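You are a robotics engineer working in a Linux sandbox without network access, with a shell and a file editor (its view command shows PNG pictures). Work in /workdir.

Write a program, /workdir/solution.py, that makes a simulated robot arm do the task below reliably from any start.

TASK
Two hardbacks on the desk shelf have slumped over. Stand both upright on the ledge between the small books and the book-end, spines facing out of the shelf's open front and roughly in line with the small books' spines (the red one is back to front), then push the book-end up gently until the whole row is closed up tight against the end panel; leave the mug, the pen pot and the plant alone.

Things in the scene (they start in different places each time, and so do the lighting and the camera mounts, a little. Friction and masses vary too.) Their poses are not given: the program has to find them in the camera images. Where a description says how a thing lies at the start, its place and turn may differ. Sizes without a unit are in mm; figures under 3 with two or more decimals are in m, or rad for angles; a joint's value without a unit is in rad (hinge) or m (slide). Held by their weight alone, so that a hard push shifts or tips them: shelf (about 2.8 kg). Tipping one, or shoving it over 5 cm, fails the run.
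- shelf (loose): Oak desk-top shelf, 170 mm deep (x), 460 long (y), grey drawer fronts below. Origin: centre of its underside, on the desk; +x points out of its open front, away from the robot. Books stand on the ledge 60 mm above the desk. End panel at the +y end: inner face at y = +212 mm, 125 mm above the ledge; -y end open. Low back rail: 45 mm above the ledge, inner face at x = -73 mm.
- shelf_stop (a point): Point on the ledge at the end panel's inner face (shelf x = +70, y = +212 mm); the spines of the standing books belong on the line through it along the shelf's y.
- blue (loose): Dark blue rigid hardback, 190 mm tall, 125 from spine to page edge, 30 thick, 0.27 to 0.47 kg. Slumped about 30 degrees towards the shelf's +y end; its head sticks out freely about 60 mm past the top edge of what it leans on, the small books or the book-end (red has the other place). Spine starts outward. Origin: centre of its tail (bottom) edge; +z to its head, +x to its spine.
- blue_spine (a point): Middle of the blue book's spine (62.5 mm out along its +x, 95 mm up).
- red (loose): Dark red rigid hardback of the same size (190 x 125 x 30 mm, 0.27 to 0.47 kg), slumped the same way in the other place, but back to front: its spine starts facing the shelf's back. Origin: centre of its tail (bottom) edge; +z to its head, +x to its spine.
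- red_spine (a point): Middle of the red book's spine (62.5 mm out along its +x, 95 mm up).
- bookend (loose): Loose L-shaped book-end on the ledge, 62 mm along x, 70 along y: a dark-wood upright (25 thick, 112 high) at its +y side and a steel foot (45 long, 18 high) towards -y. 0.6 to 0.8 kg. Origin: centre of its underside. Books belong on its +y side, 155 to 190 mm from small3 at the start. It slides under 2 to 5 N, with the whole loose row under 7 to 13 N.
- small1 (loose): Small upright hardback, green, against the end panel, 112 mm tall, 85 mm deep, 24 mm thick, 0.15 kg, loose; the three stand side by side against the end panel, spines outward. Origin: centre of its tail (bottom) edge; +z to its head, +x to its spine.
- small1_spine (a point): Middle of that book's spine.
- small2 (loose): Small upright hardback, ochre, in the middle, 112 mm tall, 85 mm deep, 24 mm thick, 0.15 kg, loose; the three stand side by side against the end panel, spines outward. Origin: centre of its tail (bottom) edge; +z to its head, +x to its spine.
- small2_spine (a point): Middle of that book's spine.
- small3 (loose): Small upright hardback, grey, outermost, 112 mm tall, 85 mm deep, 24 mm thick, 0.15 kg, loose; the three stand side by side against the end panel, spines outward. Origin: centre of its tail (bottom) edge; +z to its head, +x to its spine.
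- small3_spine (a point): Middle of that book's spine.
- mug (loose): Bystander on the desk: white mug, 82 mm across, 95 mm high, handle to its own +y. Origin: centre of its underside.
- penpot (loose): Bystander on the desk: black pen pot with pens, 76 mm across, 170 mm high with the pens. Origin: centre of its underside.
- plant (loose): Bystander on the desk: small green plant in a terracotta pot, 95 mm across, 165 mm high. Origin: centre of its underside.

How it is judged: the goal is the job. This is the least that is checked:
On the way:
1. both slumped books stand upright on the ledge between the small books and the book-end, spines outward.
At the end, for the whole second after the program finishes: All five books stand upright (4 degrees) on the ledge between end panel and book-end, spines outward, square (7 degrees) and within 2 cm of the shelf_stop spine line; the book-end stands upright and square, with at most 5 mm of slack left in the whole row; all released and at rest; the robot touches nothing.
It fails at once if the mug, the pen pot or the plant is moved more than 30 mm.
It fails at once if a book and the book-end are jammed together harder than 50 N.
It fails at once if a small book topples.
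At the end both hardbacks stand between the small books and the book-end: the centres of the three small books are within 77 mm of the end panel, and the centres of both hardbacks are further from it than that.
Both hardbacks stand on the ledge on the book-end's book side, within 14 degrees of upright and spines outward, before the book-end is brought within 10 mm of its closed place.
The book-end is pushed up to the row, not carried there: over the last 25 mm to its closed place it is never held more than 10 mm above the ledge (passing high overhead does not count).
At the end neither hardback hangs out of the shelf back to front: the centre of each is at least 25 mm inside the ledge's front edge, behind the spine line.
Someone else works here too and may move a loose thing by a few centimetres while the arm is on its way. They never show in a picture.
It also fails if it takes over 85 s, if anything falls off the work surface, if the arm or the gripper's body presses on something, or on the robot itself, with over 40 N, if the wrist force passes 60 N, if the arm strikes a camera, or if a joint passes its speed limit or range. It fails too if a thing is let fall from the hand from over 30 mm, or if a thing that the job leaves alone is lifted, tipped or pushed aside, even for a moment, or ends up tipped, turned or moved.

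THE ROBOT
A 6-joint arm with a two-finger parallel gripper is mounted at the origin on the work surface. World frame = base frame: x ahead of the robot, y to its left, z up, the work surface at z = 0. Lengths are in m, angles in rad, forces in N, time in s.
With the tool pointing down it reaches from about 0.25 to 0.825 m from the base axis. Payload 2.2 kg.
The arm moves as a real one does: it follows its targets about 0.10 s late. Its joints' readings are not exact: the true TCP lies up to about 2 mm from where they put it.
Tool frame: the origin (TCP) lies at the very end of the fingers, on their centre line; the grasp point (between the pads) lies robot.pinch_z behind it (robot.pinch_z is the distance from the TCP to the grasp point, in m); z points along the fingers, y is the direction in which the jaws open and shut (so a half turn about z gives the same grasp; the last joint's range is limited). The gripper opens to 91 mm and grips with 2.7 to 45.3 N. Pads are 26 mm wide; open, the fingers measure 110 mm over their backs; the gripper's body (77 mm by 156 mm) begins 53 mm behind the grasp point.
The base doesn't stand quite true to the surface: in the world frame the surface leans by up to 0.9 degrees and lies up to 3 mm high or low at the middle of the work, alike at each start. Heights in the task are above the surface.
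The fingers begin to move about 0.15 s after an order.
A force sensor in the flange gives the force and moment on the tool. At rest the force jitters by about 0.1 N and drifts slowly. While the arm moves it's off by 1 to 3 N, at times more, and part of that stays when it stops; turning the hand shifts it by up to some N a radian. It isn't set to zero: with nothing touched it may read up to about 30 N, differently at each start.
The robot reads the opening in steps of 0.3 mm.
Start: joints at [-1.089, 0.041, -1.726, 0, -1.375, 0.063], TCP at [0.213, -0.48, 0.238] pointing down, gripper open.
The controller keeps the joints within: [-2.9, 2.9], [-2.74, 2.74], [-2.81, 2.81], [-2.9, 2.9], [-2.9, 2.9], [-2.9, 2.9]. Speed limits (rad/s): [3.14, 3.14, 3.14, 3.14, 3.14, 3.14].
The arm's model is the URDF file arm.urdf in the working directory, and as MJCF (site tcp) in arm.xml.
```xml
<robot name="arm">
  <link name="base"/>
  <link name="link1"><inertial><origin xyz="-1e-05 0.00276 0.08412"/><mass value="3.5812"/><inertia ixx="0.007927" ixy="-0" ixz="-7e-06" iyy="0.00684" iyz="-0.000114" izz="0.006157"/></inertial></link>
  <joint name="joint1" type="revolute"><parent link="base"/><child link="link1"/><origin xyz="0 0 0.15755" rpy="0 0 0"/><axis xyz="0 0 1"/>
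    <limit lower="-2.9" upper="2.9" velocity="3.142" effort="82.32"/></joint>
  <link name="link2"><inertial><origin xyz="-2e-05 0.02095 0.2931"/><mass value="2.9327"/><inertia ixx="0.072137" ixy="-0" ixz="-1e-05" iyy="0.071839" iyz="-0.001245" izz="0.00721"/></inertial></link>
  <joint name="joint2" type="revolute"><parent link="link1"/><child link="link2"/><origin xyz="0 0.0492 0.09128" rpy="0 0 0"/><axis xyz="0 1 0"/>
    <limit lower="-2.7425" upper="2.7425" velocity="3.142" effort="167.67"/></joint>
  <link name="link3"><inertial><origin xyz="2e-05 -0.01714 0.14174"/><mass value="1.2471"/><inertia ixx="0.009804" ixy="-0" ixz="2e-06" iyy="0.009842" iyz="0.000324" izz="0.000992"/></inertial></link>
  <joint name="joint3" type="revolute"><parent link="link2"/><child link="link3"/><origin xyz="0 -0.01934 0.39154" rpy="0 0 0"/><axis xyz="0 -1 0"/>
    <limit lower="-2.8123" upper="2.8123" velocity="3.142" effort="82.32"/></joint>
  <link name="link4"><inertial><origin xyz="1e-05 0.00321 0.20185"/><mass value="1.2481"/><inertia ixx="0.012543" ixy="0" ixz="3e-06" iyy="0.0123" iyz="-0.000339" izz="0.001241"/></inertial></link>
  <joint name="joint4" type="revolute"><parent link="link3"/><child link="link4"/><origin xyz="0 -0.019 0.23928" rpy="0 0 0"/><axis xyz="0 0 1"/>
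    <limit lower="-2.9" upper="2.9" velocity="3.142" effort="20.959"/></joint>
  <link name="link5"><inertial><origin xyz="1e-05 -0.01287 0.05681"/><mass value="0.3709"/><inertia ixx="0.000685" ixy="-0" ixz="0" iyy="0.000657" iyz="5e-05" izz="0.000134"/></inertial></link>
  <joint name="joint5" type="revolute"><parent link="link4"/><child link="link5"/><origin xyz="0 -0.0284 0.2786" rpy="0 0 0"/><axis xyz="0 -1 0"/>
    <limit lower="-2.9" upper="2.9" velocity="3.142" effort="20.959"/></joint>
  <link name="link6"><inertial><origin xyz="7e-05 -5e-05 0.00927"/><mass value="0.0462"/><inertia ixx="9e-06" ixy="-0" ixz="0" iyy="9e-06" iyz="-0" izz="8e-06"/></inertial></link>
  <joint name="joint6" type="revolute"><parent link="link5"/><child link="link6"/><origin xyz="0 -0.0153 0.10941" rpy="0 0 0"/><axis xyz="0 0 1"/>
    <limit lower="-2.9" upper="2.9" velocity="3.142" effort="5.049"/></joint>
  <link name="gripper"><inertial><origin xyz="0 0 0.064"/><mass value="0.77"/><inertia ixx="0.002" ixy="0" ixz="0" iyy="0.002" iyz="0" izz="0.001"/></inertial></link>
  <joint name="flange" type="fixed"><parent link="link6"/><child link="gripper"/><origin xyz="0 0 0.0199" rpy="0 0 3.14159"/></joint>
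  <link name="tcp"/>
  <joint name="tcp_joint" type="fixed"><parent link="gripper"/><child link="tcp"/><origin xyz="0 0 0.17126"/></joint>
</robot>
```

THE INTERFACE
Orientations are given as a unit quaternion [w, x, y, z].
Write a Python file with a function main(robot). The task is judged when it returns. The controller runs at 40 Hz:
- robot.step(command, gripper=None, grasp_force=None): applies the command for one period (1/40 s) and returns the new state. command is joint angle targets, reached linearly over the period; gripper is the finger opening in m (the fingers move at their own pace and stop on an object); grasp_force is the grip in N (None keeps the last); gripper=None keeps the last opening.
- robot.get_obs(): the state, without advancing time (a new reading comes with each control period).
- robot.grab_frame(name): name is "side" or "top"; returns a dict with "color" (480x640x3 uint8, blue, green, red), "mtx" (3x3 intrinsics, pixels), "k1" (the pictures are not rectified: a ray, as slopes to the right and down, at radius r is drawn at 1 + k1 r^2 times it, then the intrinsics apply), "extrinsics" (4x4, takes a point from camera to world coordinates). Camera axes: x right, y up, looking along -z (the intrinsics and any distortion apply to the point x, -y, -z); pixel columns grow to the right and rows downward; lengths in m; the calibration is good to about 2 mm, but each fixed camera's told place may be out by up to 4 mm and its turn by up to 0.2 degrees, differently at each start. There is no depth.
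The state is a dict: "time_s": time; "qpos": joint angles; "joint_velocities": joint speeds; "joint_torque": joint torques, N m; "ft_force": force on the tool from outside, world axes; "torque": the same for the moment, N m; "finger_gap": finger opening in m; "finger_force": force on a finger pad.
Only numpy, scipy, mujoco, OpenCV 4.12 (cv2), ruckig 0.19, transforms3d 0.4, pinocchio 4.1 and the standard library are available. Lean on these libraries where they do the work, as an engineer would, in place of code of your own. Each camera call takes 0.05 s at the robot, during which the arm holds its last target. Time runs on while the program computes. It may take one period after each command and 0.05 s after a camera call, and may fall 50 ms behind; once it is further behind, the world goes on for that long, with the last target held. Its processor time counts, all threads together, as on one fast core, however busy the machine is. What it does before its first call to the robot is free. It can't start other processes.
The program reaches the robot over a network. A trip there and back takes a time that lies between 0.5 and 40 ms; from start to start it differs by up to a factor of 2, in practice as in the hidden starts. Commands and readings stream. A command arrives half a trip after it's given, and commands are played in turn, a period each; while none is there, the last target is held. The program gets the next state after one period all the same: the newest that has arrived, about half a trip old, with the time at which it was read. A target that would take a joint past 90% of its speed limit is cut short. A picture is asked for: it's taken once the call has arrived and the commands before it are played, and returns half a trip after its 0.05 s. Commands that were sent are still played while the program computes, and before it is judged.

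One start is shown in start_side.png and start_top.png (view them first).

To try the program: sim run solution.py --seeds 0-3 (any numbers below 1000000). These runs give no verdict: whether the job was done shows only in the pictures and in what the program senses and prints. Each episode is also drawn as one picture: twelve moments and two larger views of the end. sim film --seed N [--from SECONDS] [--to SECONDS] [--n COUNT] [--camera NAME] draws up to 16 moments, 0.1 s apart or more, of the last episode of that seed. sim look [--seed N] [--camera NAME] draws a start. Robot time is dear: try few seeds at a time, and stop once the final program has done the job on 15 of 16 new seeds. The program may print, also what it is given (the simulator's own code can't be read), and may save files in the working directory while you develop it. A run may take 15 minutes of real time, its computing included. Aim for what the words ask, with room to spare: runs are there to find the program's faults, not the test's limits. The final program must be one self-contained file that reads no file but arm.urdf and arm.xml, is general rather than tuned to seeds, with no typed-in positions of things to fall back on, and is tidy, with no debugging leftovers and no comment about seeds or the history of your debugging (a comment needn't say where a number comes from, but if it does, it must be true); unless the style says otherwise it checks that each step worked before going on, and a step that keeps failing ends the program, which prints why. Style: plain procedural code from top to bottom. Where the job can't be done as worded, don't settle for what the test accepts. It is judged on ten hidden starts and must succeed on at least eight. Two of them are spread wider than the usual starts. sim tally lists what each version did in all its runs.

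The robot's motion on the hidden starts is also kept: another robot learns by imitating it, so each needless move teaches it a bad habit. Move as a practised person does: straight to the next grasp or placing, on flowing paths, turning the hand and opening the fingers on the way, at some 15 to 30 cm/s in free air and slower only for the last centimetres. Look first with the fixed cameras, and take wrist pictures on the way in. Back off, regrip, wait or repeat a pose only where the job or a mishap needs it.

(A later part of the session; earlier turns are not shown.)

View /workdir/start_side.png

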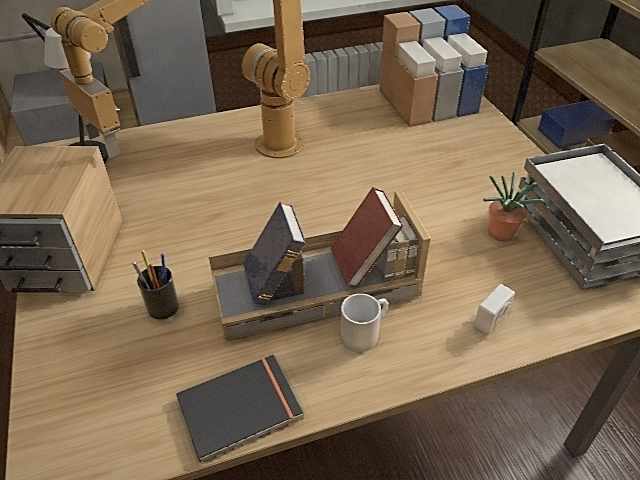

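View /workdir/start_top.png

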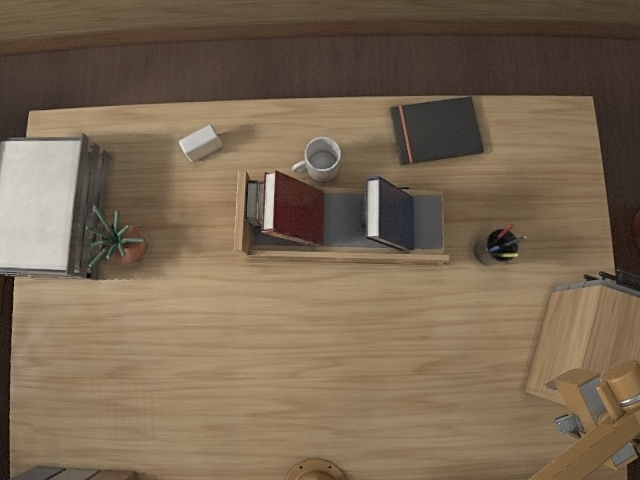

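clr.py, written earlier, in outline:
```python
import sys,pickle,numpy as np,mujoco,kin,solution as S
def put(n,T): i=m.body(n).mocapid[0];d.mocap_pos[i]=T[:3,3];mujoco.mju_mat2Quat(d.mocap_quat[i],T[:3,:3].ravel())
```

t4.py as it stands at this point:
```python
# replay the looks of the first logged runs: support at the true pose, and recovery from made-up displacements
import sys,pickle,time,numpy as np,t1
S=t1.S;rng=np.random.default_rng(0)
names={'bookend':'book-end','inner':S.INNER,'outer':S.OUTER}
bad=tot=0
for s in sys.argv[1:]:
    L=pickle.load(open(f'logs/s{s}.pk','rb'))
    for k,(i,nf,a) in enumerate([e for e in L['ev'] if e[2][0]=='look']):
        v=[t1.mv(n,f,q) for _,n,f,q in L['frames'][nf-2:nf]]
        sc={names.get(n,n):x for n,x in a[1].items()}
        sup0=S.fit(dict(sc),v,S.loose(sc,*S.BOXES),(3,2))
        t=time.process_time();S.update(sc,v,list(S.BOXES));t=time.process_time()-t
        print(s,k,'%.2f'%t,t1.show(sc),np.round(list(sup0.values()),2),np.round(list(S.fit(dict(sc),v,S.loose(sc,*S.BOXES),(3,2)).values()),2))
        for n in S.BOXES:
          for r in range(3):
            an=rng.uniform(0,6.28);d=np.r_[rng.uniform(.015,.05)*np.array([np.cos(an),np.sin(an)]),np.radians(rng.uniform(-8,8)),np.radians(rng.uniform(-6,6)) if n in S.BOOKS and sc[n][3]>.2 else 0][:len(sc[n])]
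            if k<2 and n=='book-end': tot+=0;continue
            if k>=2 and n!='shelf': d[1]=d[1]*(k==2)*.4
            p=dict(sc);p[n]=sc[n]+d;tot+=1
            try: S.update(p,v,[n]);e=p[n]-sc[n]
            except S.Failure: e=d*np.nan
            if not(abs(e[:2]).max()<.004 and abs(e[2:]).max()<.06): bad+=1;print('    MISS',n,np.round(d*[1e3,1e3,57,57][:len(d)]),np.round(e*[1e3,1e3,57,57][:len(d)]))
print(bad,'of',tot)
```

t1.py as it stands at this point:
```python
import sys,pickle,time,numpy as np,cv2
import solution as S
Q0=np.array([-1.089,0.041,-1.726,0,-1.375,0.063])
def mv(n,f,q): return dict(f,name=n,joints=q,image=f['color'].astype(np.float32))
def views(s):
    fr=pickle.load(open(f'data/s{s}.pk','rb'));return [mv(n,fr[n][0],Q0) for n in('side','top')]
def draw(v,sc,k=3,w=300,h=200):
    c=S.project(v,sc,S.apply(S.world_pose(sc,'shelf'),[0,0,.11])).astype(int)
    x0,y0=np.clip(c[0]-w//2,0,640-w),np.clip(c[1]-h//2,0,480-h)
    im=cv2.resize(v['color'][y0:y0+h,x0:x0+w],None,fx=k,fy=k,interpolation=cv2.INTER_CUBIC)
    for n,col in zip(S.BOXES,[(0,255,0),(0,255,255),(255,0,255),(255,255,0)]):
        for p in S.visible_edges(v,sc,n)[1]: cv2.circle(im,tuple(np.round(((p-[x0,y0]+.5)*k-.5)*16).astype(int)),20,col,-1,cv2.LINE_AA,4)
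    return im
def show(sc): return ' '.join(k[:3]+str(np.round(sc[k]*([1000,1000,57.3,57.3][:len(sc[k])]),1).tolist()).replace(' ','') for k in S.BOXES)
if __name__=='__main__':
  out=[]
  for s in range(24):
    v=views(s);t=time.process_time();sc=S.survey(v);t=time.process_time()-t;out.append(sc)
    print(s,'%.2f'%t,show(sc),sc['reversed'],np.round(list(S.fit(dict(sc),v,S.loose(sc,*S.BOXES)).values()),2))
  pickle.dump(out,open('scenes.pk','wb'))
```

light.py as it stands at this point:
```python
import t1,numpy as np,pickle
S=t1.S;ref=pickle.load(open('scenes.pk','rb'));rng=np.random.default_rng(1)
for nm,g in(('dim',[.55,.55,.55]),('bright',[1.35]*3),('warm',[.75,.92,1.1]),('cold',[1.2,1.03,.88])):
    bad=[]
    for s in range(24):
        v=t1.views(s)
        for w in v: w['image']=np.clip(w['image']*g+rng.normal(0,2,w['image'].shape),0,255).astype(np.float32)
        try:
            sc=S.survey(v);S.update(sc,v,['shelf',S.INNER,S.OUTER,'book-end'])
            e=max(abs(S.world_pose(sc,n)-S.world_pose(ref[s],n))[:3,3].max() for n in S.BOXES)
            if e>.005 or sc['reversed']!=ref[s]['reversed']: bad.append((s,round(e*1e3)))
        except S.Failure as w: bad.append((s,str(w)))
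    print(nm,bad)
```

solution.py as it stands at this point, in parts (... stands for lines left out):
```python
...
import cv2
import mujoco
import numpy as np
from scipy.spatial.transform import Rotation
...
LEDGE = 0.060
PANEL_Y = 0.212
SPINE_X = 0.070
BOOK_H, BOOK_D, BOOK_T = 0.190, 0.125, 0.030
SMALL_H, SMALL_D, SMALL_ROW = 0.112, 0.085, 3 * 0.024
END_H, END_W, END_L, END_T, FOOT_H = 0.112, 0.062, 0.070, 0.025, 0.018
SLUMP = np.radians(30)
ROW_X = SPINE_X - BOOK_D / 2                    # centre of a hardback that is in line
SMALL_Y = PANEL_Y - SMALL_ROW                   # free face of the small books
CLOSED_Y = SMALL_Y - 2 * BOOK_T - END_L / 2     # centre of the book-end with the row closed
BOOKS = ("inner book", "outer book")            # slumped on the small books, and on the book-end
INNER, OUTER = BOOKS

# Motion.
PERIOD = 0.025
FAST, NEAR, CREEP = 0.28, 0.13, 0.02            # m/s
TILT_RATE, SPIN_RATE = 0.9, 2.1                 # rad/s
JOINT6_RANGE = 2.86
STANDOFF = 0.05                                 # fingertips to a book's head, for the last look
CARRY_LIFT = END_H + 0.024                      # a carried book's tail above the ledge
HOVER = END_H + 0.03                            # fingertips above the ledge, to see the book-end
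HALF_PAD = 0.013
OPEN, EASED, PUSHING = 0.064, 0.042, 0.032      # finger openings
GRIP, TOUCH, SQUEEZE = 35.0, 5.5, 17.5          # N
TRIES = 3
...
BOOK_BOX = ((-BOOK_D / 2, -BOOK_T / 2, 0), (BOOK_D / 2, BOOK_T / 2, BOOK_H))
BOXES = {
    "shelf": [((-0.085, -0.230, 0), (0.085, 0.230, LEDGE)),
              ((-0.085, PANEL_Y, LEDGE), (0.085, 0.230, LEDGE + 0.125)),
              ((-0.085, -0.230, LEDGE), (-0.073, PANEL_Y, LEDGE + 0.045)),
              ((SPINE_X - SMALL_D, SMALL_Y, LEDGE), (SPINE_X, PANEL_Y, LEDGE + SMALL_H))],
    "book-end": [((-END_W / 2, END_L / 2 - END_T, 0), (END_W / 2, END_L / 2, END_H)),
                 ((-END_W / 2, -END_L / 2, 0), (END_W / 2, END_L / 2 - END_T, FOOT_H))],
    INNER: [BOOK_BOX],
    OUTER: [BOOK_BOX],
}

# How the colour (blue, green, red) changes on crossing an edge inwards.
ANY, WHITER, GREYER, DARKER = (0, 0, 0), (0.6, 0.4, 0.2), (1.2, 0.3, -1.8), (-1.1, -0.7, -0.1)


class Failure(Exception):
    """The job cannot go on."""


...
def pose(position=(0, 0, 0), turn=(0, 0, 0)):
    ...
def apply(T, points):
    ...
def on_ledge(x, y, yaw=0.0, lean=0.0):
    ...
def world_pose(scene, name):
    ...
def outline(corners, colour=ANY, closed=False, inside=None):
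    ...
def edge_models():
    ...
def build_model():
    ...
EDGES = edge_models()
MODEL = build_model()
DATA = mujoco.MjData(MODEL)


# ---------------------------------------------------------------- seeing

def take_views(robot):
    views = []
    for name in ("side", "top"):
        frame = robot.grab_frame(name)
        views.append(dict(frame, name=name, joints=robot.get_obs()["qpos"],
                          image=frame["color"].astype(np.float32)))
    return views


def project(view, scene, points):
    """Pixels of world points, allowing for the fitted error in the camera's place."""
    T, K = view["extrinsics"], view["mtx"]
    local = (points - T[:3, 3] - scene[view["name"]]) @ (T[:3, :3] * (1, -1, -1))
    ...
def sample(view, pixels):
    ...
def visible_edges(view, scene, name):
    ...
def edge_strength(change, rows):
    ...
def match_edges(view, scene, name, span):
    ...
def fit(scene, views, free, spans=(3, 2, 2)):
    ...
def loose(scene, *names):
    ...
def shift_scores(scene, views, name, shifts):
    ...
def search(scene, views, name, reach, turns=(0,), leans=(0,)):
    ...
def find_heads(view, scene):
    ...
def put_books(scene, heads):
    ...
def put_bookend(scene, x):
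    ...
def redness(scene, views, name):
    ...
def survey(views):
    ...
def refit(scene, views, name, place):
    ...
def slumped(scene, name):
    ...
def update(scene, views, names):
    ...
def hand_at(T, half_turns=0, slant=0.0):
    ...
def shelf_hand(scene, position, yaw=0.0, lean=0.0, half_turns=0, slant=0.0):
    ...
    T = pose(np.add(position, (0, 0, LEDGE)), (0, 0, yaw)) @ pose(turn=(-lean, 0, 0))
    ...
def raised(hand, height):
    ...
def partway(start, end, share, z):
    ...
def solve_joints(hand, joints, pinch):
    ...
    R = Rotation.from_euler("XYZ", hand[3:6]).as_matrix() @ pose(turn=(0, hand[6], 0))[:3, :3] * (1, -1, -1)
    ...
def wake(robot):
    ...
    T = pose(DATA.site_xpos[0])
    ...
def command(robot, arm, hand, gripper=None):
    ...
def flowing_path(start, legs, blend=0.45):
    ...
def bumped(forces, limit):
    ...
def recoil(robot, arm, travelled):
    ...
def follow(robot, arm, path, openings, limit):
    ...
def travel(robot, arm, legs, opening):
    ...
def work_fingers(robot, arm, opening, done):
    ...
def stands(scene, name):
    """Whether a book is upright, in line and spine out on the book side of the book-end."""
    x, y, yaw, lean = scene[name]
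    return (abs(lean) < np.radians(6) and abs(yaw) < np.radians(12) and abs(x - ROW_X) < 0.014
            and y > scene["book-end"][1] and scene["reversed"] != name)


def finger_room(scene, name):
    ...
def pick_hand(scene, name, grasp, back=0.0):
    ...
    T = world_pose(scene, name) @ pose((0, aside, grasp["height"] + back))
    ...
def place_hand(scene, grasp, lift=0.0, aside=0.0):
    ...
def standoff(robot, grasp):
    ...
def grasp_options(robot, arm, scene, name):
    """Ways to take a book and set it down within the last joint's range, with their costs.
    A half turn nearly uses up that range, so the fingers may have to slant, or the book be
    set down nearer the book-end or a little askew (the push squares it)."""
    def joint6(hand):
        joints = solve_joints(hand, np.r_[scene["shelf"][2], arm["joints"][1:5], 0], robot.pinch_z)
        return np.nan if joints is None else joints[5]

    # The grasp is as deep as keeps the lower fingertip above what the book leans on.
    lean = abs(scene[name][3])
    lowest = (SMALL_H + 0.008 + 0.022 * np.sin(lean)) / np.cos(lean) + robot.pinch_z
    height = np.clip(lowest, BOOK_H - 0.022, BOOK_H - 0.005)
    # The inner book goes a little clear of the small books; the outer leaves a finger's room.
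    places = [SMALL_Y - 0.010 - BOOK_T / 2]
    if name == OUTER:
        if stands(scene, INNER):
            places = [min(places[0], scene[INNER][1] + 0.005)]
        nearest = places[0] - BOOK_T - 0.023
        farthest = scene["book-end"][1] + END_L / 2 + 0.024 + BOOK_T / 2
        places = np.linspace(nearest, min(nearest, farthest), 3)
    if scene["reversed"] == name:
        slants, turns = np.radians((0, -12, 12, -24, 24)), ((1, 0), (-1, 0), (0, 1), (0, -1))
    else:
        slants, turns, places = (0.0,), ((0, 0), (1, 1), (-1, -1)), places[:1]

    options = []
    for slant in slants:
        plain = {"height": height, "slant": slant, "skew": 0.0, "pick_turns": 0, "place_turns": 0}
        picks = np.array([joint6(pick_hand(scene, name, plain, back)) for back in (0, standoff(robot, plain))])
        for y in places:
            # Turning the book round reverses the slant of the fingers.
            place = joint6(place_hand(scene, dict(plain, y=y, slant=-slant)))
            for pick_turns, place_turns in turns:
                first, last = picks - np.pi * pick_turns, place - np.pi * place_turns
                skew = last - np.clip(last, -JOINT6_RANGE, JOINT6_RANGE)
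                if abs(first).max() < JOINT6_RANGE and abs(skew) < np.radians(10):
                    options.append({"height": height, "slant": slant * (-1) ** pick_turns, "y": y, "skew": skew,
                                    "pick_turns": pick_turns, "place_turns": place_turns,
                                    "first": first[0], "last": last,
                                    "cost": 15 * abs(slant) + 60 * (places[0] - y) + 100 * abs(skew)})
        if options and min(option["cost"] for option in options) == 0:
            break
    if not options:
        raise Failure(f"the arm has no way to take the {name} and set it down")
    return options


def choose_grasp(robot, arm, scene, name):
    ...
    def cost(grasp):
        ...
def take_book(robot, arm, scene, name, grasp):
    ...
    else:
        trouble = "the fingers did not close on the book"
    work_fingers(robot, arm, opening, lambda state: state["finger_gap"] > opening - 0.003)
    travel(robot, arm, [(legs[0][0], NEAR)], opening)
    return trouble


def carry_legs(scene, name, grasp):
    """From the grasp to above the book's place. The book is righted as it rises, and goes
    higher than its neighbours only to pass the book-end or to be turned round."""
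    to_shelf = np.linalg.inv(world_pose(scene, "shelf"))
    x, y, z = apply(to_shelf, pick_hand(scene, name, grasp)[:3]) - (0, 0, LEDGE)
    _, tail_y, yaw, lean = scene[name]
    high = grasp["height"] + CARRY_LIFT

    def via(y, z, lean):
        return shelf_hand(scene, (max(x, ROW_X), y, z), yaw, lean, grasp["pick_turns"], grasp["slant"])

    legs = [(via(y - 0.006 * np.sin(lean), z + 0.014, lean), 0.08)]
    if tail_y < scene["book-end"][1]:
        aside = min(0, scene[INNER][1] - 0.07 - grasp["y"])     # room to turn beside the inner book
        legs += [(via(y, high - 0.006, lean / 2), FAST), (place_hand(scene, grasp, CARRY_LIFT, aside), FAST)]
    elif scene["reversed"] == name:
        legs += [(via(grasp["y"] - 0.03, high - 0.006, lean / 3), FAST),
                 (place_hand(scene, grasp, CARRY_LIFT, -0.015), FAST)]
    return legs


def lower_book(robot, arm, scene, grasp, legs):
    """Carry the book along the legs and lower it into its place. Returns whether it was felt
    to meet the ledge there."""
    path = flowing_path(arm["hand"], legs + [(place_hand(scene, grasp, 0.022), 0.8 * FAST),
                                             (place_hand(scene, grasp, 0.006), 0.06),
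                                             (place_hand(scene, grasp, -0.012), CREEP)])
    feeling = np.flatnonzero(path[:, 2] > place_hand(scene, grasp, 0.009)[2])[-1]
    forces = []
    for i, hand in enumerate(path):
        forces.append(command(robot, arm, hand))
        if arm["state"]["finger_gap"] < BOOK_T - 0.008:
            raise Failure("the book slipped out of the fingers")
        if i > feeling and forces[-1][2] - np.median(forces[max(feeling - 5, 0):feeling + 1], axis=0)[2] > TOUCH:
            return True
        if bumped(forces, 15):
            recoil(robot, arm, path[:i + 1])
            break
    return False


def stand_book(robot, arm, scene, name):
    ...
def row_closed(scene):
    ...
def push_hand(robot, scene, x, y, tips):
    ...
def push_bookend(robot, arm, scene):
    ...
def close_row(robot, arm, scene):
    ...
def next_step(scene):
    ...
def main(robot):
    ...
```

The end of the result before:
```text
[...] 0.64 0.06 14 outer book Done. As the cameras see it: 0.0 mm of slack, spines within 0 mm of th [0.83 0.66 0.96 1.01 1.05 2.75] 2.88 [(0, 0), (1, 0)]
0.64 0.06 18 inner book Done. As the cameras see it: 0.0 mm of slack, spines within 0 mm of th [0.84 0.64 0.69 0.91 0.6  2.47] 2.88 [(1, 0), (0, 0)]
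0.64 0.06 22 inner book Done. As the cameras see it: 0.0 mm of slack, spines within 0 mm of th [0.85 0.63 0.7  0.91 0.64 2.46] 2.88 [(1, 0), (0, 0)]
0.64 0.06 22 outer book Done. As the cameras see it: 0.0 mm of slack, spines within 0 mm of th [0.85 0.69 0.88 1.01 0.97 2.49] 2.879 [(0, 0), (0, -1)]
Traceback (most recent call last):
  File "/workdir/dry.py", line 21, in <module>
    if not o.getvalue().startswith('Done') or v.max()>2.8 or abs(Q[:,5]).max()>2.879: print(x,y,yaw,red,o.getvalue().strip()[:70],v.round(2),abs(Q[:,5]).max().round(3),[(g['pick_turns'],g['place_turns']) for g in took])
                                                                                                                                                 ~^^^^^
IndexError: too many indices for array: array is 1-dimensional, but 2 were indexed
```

```bash
cd /workdir; python3 - <<'E'
import pickle,numpy as np
for n in('side','top'):
    M=np.array([np.median(pickle.load(open(f'data/s{s}.pk','rb'))[n][0]['color'][120:360:4,120:520:4],axis=(0,1)) for s in range(24)]);print(n,M.mean(0),M.min(0),M.max(0))
s=open('solution.py').read()
def rep(a,b):
    global s
    assert s.count(a)==1,(a,s.count(a)); s=s.replace(a,b)
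rep('''def take_views(robot):
    views = []
    for name in ("side", "top"):
        frame = robot.grab_frame(name)
        views.append(dict(frame, name=name, joints=robot.get_obs()["qpos"],
                          image=frame["color"].astype(np.float32)))
    return views
''','''def balanced(picture):
    """Even out the lighting, taking the desk that fills the middle of the picture as the guide."""
    gain = OAK / np.median(picture[120:360:8, 120:520:8], axis=(0, 1))
    return cv2.transform(picture.astype(np.float32), np.diag(gain))


def take_views(robot):
    views = []
    for name in ("side", "top"):
        frame = robot.grab_frame(name)
        views.append(dict(frame, name=name, joints=robot.get_obs()["qpos"], image=balanced(frame["color"])))
    return views
''')
rep('''# How the colour (blue, green, red) changes on crossing an edge inwards.
''','''# Colours (blue, green, red): the desk's, and the changes on crossing an edge inwards.
OAK = (112, 145, 178)
''')
rep('''        return np.nan if joints is None else joints[5]
''','''        return np.nan if joints is None or abs(joints[2]) < LEAST_ELBOW else joints[5]
''')
rep("JOINT6_RANGE = 2.86\n","JOINT6_RANGE, LEAST_ELBOW = 2.86, 0.5           # rad\n")
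rep('''    if scene["reversed"] == name:
        slants, turns = np.radians((0, -12, 12, -24, 24)), ((1, 0), (-1, 0), (0, 1), (0, -1))
    else:
        slants, turns, places = (0.0,), ((0, 0), (1, 1), (-1, -1)), places[:1]

    options = []
    for slant in slants:
''','''    reverse = scene["reversed"] == name
    turns = ((1, 0), (-1, 0), (0, 1), (0, -1)) if reverse else ((0, 0), (1, 1), (-1, -1))

    options = []
    for slant in np.radians((0, -12, 12, -24, 24)):
''')
rep("dict(plain, y=y, slant=-slant)","dict(plain, y=y, slant=-slant if reverse else slant)")
rep('''        if options and min(option["cost"] for option in options) == 0:
            break
''','''            if any(option["cost"] == 0 for option in options):
                return options
''')
a=s.index("def carry_legs");b=s.index("def lower_book")
s=s[:a]+'''def carry_legs(scene, name, grasp):
    """From the grasp to above the book's place. The book is righted as it rises, and goes
    higher than its neighbours only to pass the book-end or to be turned round."""
    to_shelf = np.linalg.inv(world_pose(scene, "shelf"))
    x, y, z = apply(to_shelf, pick_hand(scene, name, grasp)[:3]) - (0, 0, LEDGE)
    _, tail_y, yaw, lean = scene[name]
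    turn = grasp["place_turns"] - grasp["pick_turns"]
    high = grasp["height"] + CARRY_LIFT - 0.006

    def via(y, z, lean, share_of_turn):
        half_turns = grasp["pick_turns"] + share_of_turn * turn
        return shelf_hand(scene, (max(x, ROW_X), y, z), yaw, lean, half_turns, grasp["slant"])

    legs = [(via(y - 0.01 * np.sin(lean), z + 0.014, lean, 0.005), 0.08)]
    if tail_y < scene["book-end"][1]:
        aside = min(0, scene[INNER][1] - 0.07 - grasp["y"])     # room to turn beside the inner book
        legs += [(via(y - 0.015 * abs(turn), high, lean / 2, 0.09), FAST),
                 (place_hand(scene, grasp, CARRY_LIFT, aside), FAST)]
    elif turn:
        legs += [(via(grasp["y"] - 0.03, high, lean / 3, 0.12), FAST),
                 (place_hand(scene, grasp, CARRY_LIFT, -0.015), FAST)]
    return legs


'''+s[b:]
open('solution.py','w').write(s)

s=open('t1.py').read().replace("f['color'].astype(np.float32)","S.balanced(f['color'])");open('t1.py','w').write(s)
s=open('light.py').read().replace("np.clip(w['image']*g+rng.normal(0,2,w['image'].shape),0,255).astype(np.float32)","S.balanced(np.clip(w['color']*g+rng.normal(0,2,w['image'].shape),0,255).astype(np.uint8))");open('light.py','w').write(s)
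s=open('dry.py').read()
s=s[:s.index('took=[]')]+'''
import sys,mujoco
x0=float(sys.argv[1]);sys.argv=sys.argv[:1];import clr
took=[];tb=S.take_book;held=[None];cl={};clip=[0]
def take(ro,arm,sc,n,g): took.append(g);r=tb(ro,arm,sc,n,g);held[:]=[n,g,dict(sc),0];return r
S.take_book=take;lb=S.lower_book
def low(*a): r=lb(*a);held[:]=[None];return r
S.lower_book=low;cm=S.command
def cmd(ro,arm,h,g=None):
    r=cm(ro,arm,h,g)
    if held[0]:
        n,gr,sc,k=held;held[3]+=1;clip[0]=max(clip[0],abs(arm['joints'][5])-2.88)
        if k>14 and k%2:
            p,M=kin.fk(ro.q);T=np.eye(4);T[:3,:3]=M;T[:3,3]=p
            for b in S.BOXES: clr.put(b,S.world_pose(sc,b))
            clr.put(n,T@S.pose((0,0,-.0115),(np.pi,0,0))@S.pose(turn=(0,-gr['slant'],0))@S.pose((0,0,-gr['height'])));mujoco.mj_kinematics(clr.m,clr.d)
            for b in S.BOXES:
                for j,gb in enumerate(clr.G(b)):
                    if b==n or(b=='shelf' and j==0):continue
                    key=(n,b,j);cl[key]=min(cl.get(key,(1,)),(round(float(clr.sat(clr.G(n)[0],gb))*1e3,1),k,cfg))
    return r
S.command=cmd
worst=np.zeros(6);wv=np.zeros(6);sk=[];n=0
for cfg in itertools.product((x0,),(-.18,-.06,.06,.18),range(-22,23,4),S.BOOKS):
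    x,y,yaw,red=cfg
    sc={'desk':np.zeros(3),'shelf':np.array([x,y,np.radians(yaw)]),S.INNER:np.array([.01,.061,0,S.SLUMP]),S.OUTER:np.array([.01,-.12,0,S.SLUMP]),'reversed':red};S.put_bookend(sc,.03)
    S.survey=lambda v:sc;r=R();took.clear();o=io.StringIO();clip[0]=0;held[:]=[None]
    with contextlib.redirect_stdout(o): S.main(r)
    if not o.getvalue().startswith('Done'): print(cfg,o.getvalue().strip());continue
    Q=np.array(r.Q);v=abs(np.diff(Q,axis=0)).max(0)*40;worst=np.maximum(worst,abs(Q).max(0));wv=np.maximum(wv,v);sk.append(max(abs(np.degrees(g['skew'])) for g in took))
    if v.max()>2.8 or clip[0]>.04: print(cfg,v.round(2),round(clip[0],3),[(g['pick_turns'],g['place_turns']) for g in took])
print(worst.round(3),wv.round(2),np.sort(sk)[-8:].round(1))
for k,v in cl.items():
    if v[0]<15: print(k,v)
'''
open('dry.py','w').write(s)
E
export OMP_NUM_THREADS=1 OPENBLAS_NUM_THREADS=1; (python3 t1.py | sed 's/.*book//' | paste - - - -; python3 light.py) > o0 & for x in .43 .52 .62; do python3 dry.py $x > o$x 2>&1 & done; wait; cat o0 o.43 o.52 o.62
```

```text
side [109.41666667 141.83333333 170.91666667] [ 97. 129. 155.] [119. 155. 189.]
top [100.04166667 126.22916667 150.77083333] [ 91. 117. 137.] [114.  141.  169.5]
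 [0.9  0.96 0.92 0.86]	 [0.97 0.97 0.85 0.79]	 [0.95 0.78 0.82 0.84]	 [0.82 0.93 0.95 0.88]
 [0.84 0.96 0.89 0.84]	 [0.98 0.93 0.86 0.85]	 [0.89 0.75 0.84 0.95]	 [0.86 0.89 0.86 0.84]
 [0.9  0.86 0.85 0.88]	 [0.9  0.84 0.88 0.9 ]	 [0.82 0.91 0.91 0.93]	 [0.84 0.96 0.89 0.93]
 [0.88 0.85 0.86 0.79]	 [0.84 0.88 0.89 0.94]	 [0.93 0.95 0.79 0.9 ]	 [0.84 0.92 0.86 0.94]
 [0.89 0.84 0.86 0.93]	 [0.86 0.88 0.86 0.86]	 [0.85 0.87 0.89 0.89]	 [0.88 0.9  0.89 0.83]
 [0.84 0.86 0.94 0.83]	 [0.85 0.87 0.9  0.75]	 [0.85 0.91 0.76 0.9 ]	 [0.86 0.86 0.87 0.84]
dim []
bright []
warm []
cold [(13, 5)]
(0.43, -0.18, 10, 'inner book') [0.91 0.6  0.76 0.93 0.74 2.53] 0.067 [(1, 0), (0, 0)]
[1.089 0.71  2.331 0.704 1.958 2.88 ] [1.21 0.76 0.92 0.97 0.88 2.7 ] [0.  0.2 0.2 0.2 0.2 1.6 5.1 5.3]
('inner book', 'shelf', 1) (1,)
('inner book', 'shelf', 2) (1,)
('inner book', 'shelf', 3) (1,)
('inner book', 'book-end', 0) (1,)
('inner book', 'book-end', 1) (1,)
('inner book', 'outer book', 0) (1,)
('outer book', 'shelf', 1) (1,)
('outer book', 'shelf', 2) (1,)
('outer book', 'shelf', 3) (1,)
('outer book', 'book-end', 0) (1,)
('outer book', 'book-end', 1) (1,)
('outer book', 'inner book', 0) (1,)
(0.52, -0.18, 10, 'inner book') [0.92 0.48 0.74 0.81 0.75 2.47] 0.041 [(1, 0), (0, 0)]
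[1.089 0.839 2.198 0.712 2.05  2.88 ] [1.04 0.87 1.21 1.   0.93 2.65] [0.  0.2 0.9 1.  1.2 1.7 4.5 5.7]
('inner book', 'shelf', 1) (1,)
('inner book', 'shelf', 2) (1,)
('inner book', 'shelf', 3) (1,)
('inner book', 'book-end', 0) (1,)
('inner book', 'book-end', 1) (1,)
('inner book', 'outer book', 0) (1,)
('outer book', 'shelf', 1) (1,)
('outer book', 'shelf', 2) (1,)
('outer book', 'shelf', 3) (1,)
('outer book', 'book-end', 0) (1,)
('outer book', 'book-end', 1) (1,)
('outer book', 'inner book', 0) (1,)
[1.089 0.981 2.085 0.717 2.132 2.88 ] [0.91 0.97 1.42 1.12 1.05 2.63] [0.5 0.5 0.6 1.7 2.  4.7 8.  9.7]
('inner book', 'shelf', 1) (1,)
('inner book', 'shelf', 2) (1,)
('inner book', 'shelf', 3) (1,)
('inner book', 'book-end', 0) (1,)
('inner book', 'book-end', 1) (1,)
('inner book', 'outer book', 0) (1,)
('outer book', 'shelf', 1) (1,)
('outer book', 'shelf', 2) (1,)
('outer book', 'shelf', 3) (1,)
('outer book', 'book-end', 0) (1,)
('outer book', 'book-end', 1) (1,)
('outer book', 'inner book', 0) (1,)
```

```bash
cd /workdir; sed -i 's/cl.get(key,(1,))/cl.get(key,(999,))/' dry.py; sed -i 's/abs(skew) < np.radians(10)/abs(skew) < np.radians(12)/; s/abs(yaw) < np.radians(12) and/abs(yaw) < np.radians(14) and/; s/^OAK = .*/OAK = (110, 142, 172)/' solution.py; export OMP_NUM_THREADS=1 OPENBLAS_NUM_THREADS=1; for x in .43 .52 .62; do python3 dry.py $x > o$x 2>&1 & done; cp -r logs logs_b; cp old/* logs/; python3 t4.py 0 1 3 6 14 | grep -E "MISS| of "; wait; cat o.43 o.52 o.62
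```

```text
    MISS inner book [-30.  -3.   7.   0.] [-7.  1.  1. -0.]
    MISS book-end [-26. -16.  -7.] [ 0.  0. -4.]
    MISS outer book [-22.  -0.   1.   0.] [-7.  5.  0. -2.]
    MISS outer book [12. -6.  0.  0.] [ 3. -5.  0.  1.]
4 of 210
(0.43, -0.18, 10, 'inner book') [0.91 0.6  0.76 0.93 0.74 2.53] 0.067 [(1, 0), (0, 0)]
[1.089 0.71  2.331 0.704 1.958 2.88 ] [1.21 0.76 0.92 0.97 0.88 2.7 ] [0.  0.2 0.2 0.2 0.2 1.6 5.1 5.3]
('inner book', 'shelf', 3) (10.0, 45, (0.43, -0.18, -22, 'outer book'))
('outer book', 'book-end', 0) (11.2, 43, (0.43, -0.06, -22, 'outer book'))
(0.52, -0.18, 10, 'inner book') [0.92 0.48 0.74 0.81 0.75 2.47] 0.041 [(1, 0), (0, 0)]
[1.089 0.839 2.198 0.712 2.05  2.88 ] [1.04 0.87 1.21 1.   0.93 2.65] [0.  0.2 0.9 1.  1.2 1.7 4.5 5.7]
('inner book', 'shelf', 3) (9.6, 45, (0.52, -0.06, -6, 'outer book'))
('outer book', 'book-end', 0) (11.2, 43, (0.52, -0.06, -22, 'outer book'))
[1.089 0.981 2.085 0.717 2.132 2.88 ] [0.91 0.97 1.42 1.12 1.05 2.63] [ 0.5  0.5  0.6  1.7  2.   4.7  9.7 10.8]
('inner book', 'shelf', 3) (9.4, 115, (0.62, -0.18, 10, 'inner book'))
('outer book', 'book-end', 0) (11.2, 43, (0.62, -0.06, -22, 'outer book'))
```

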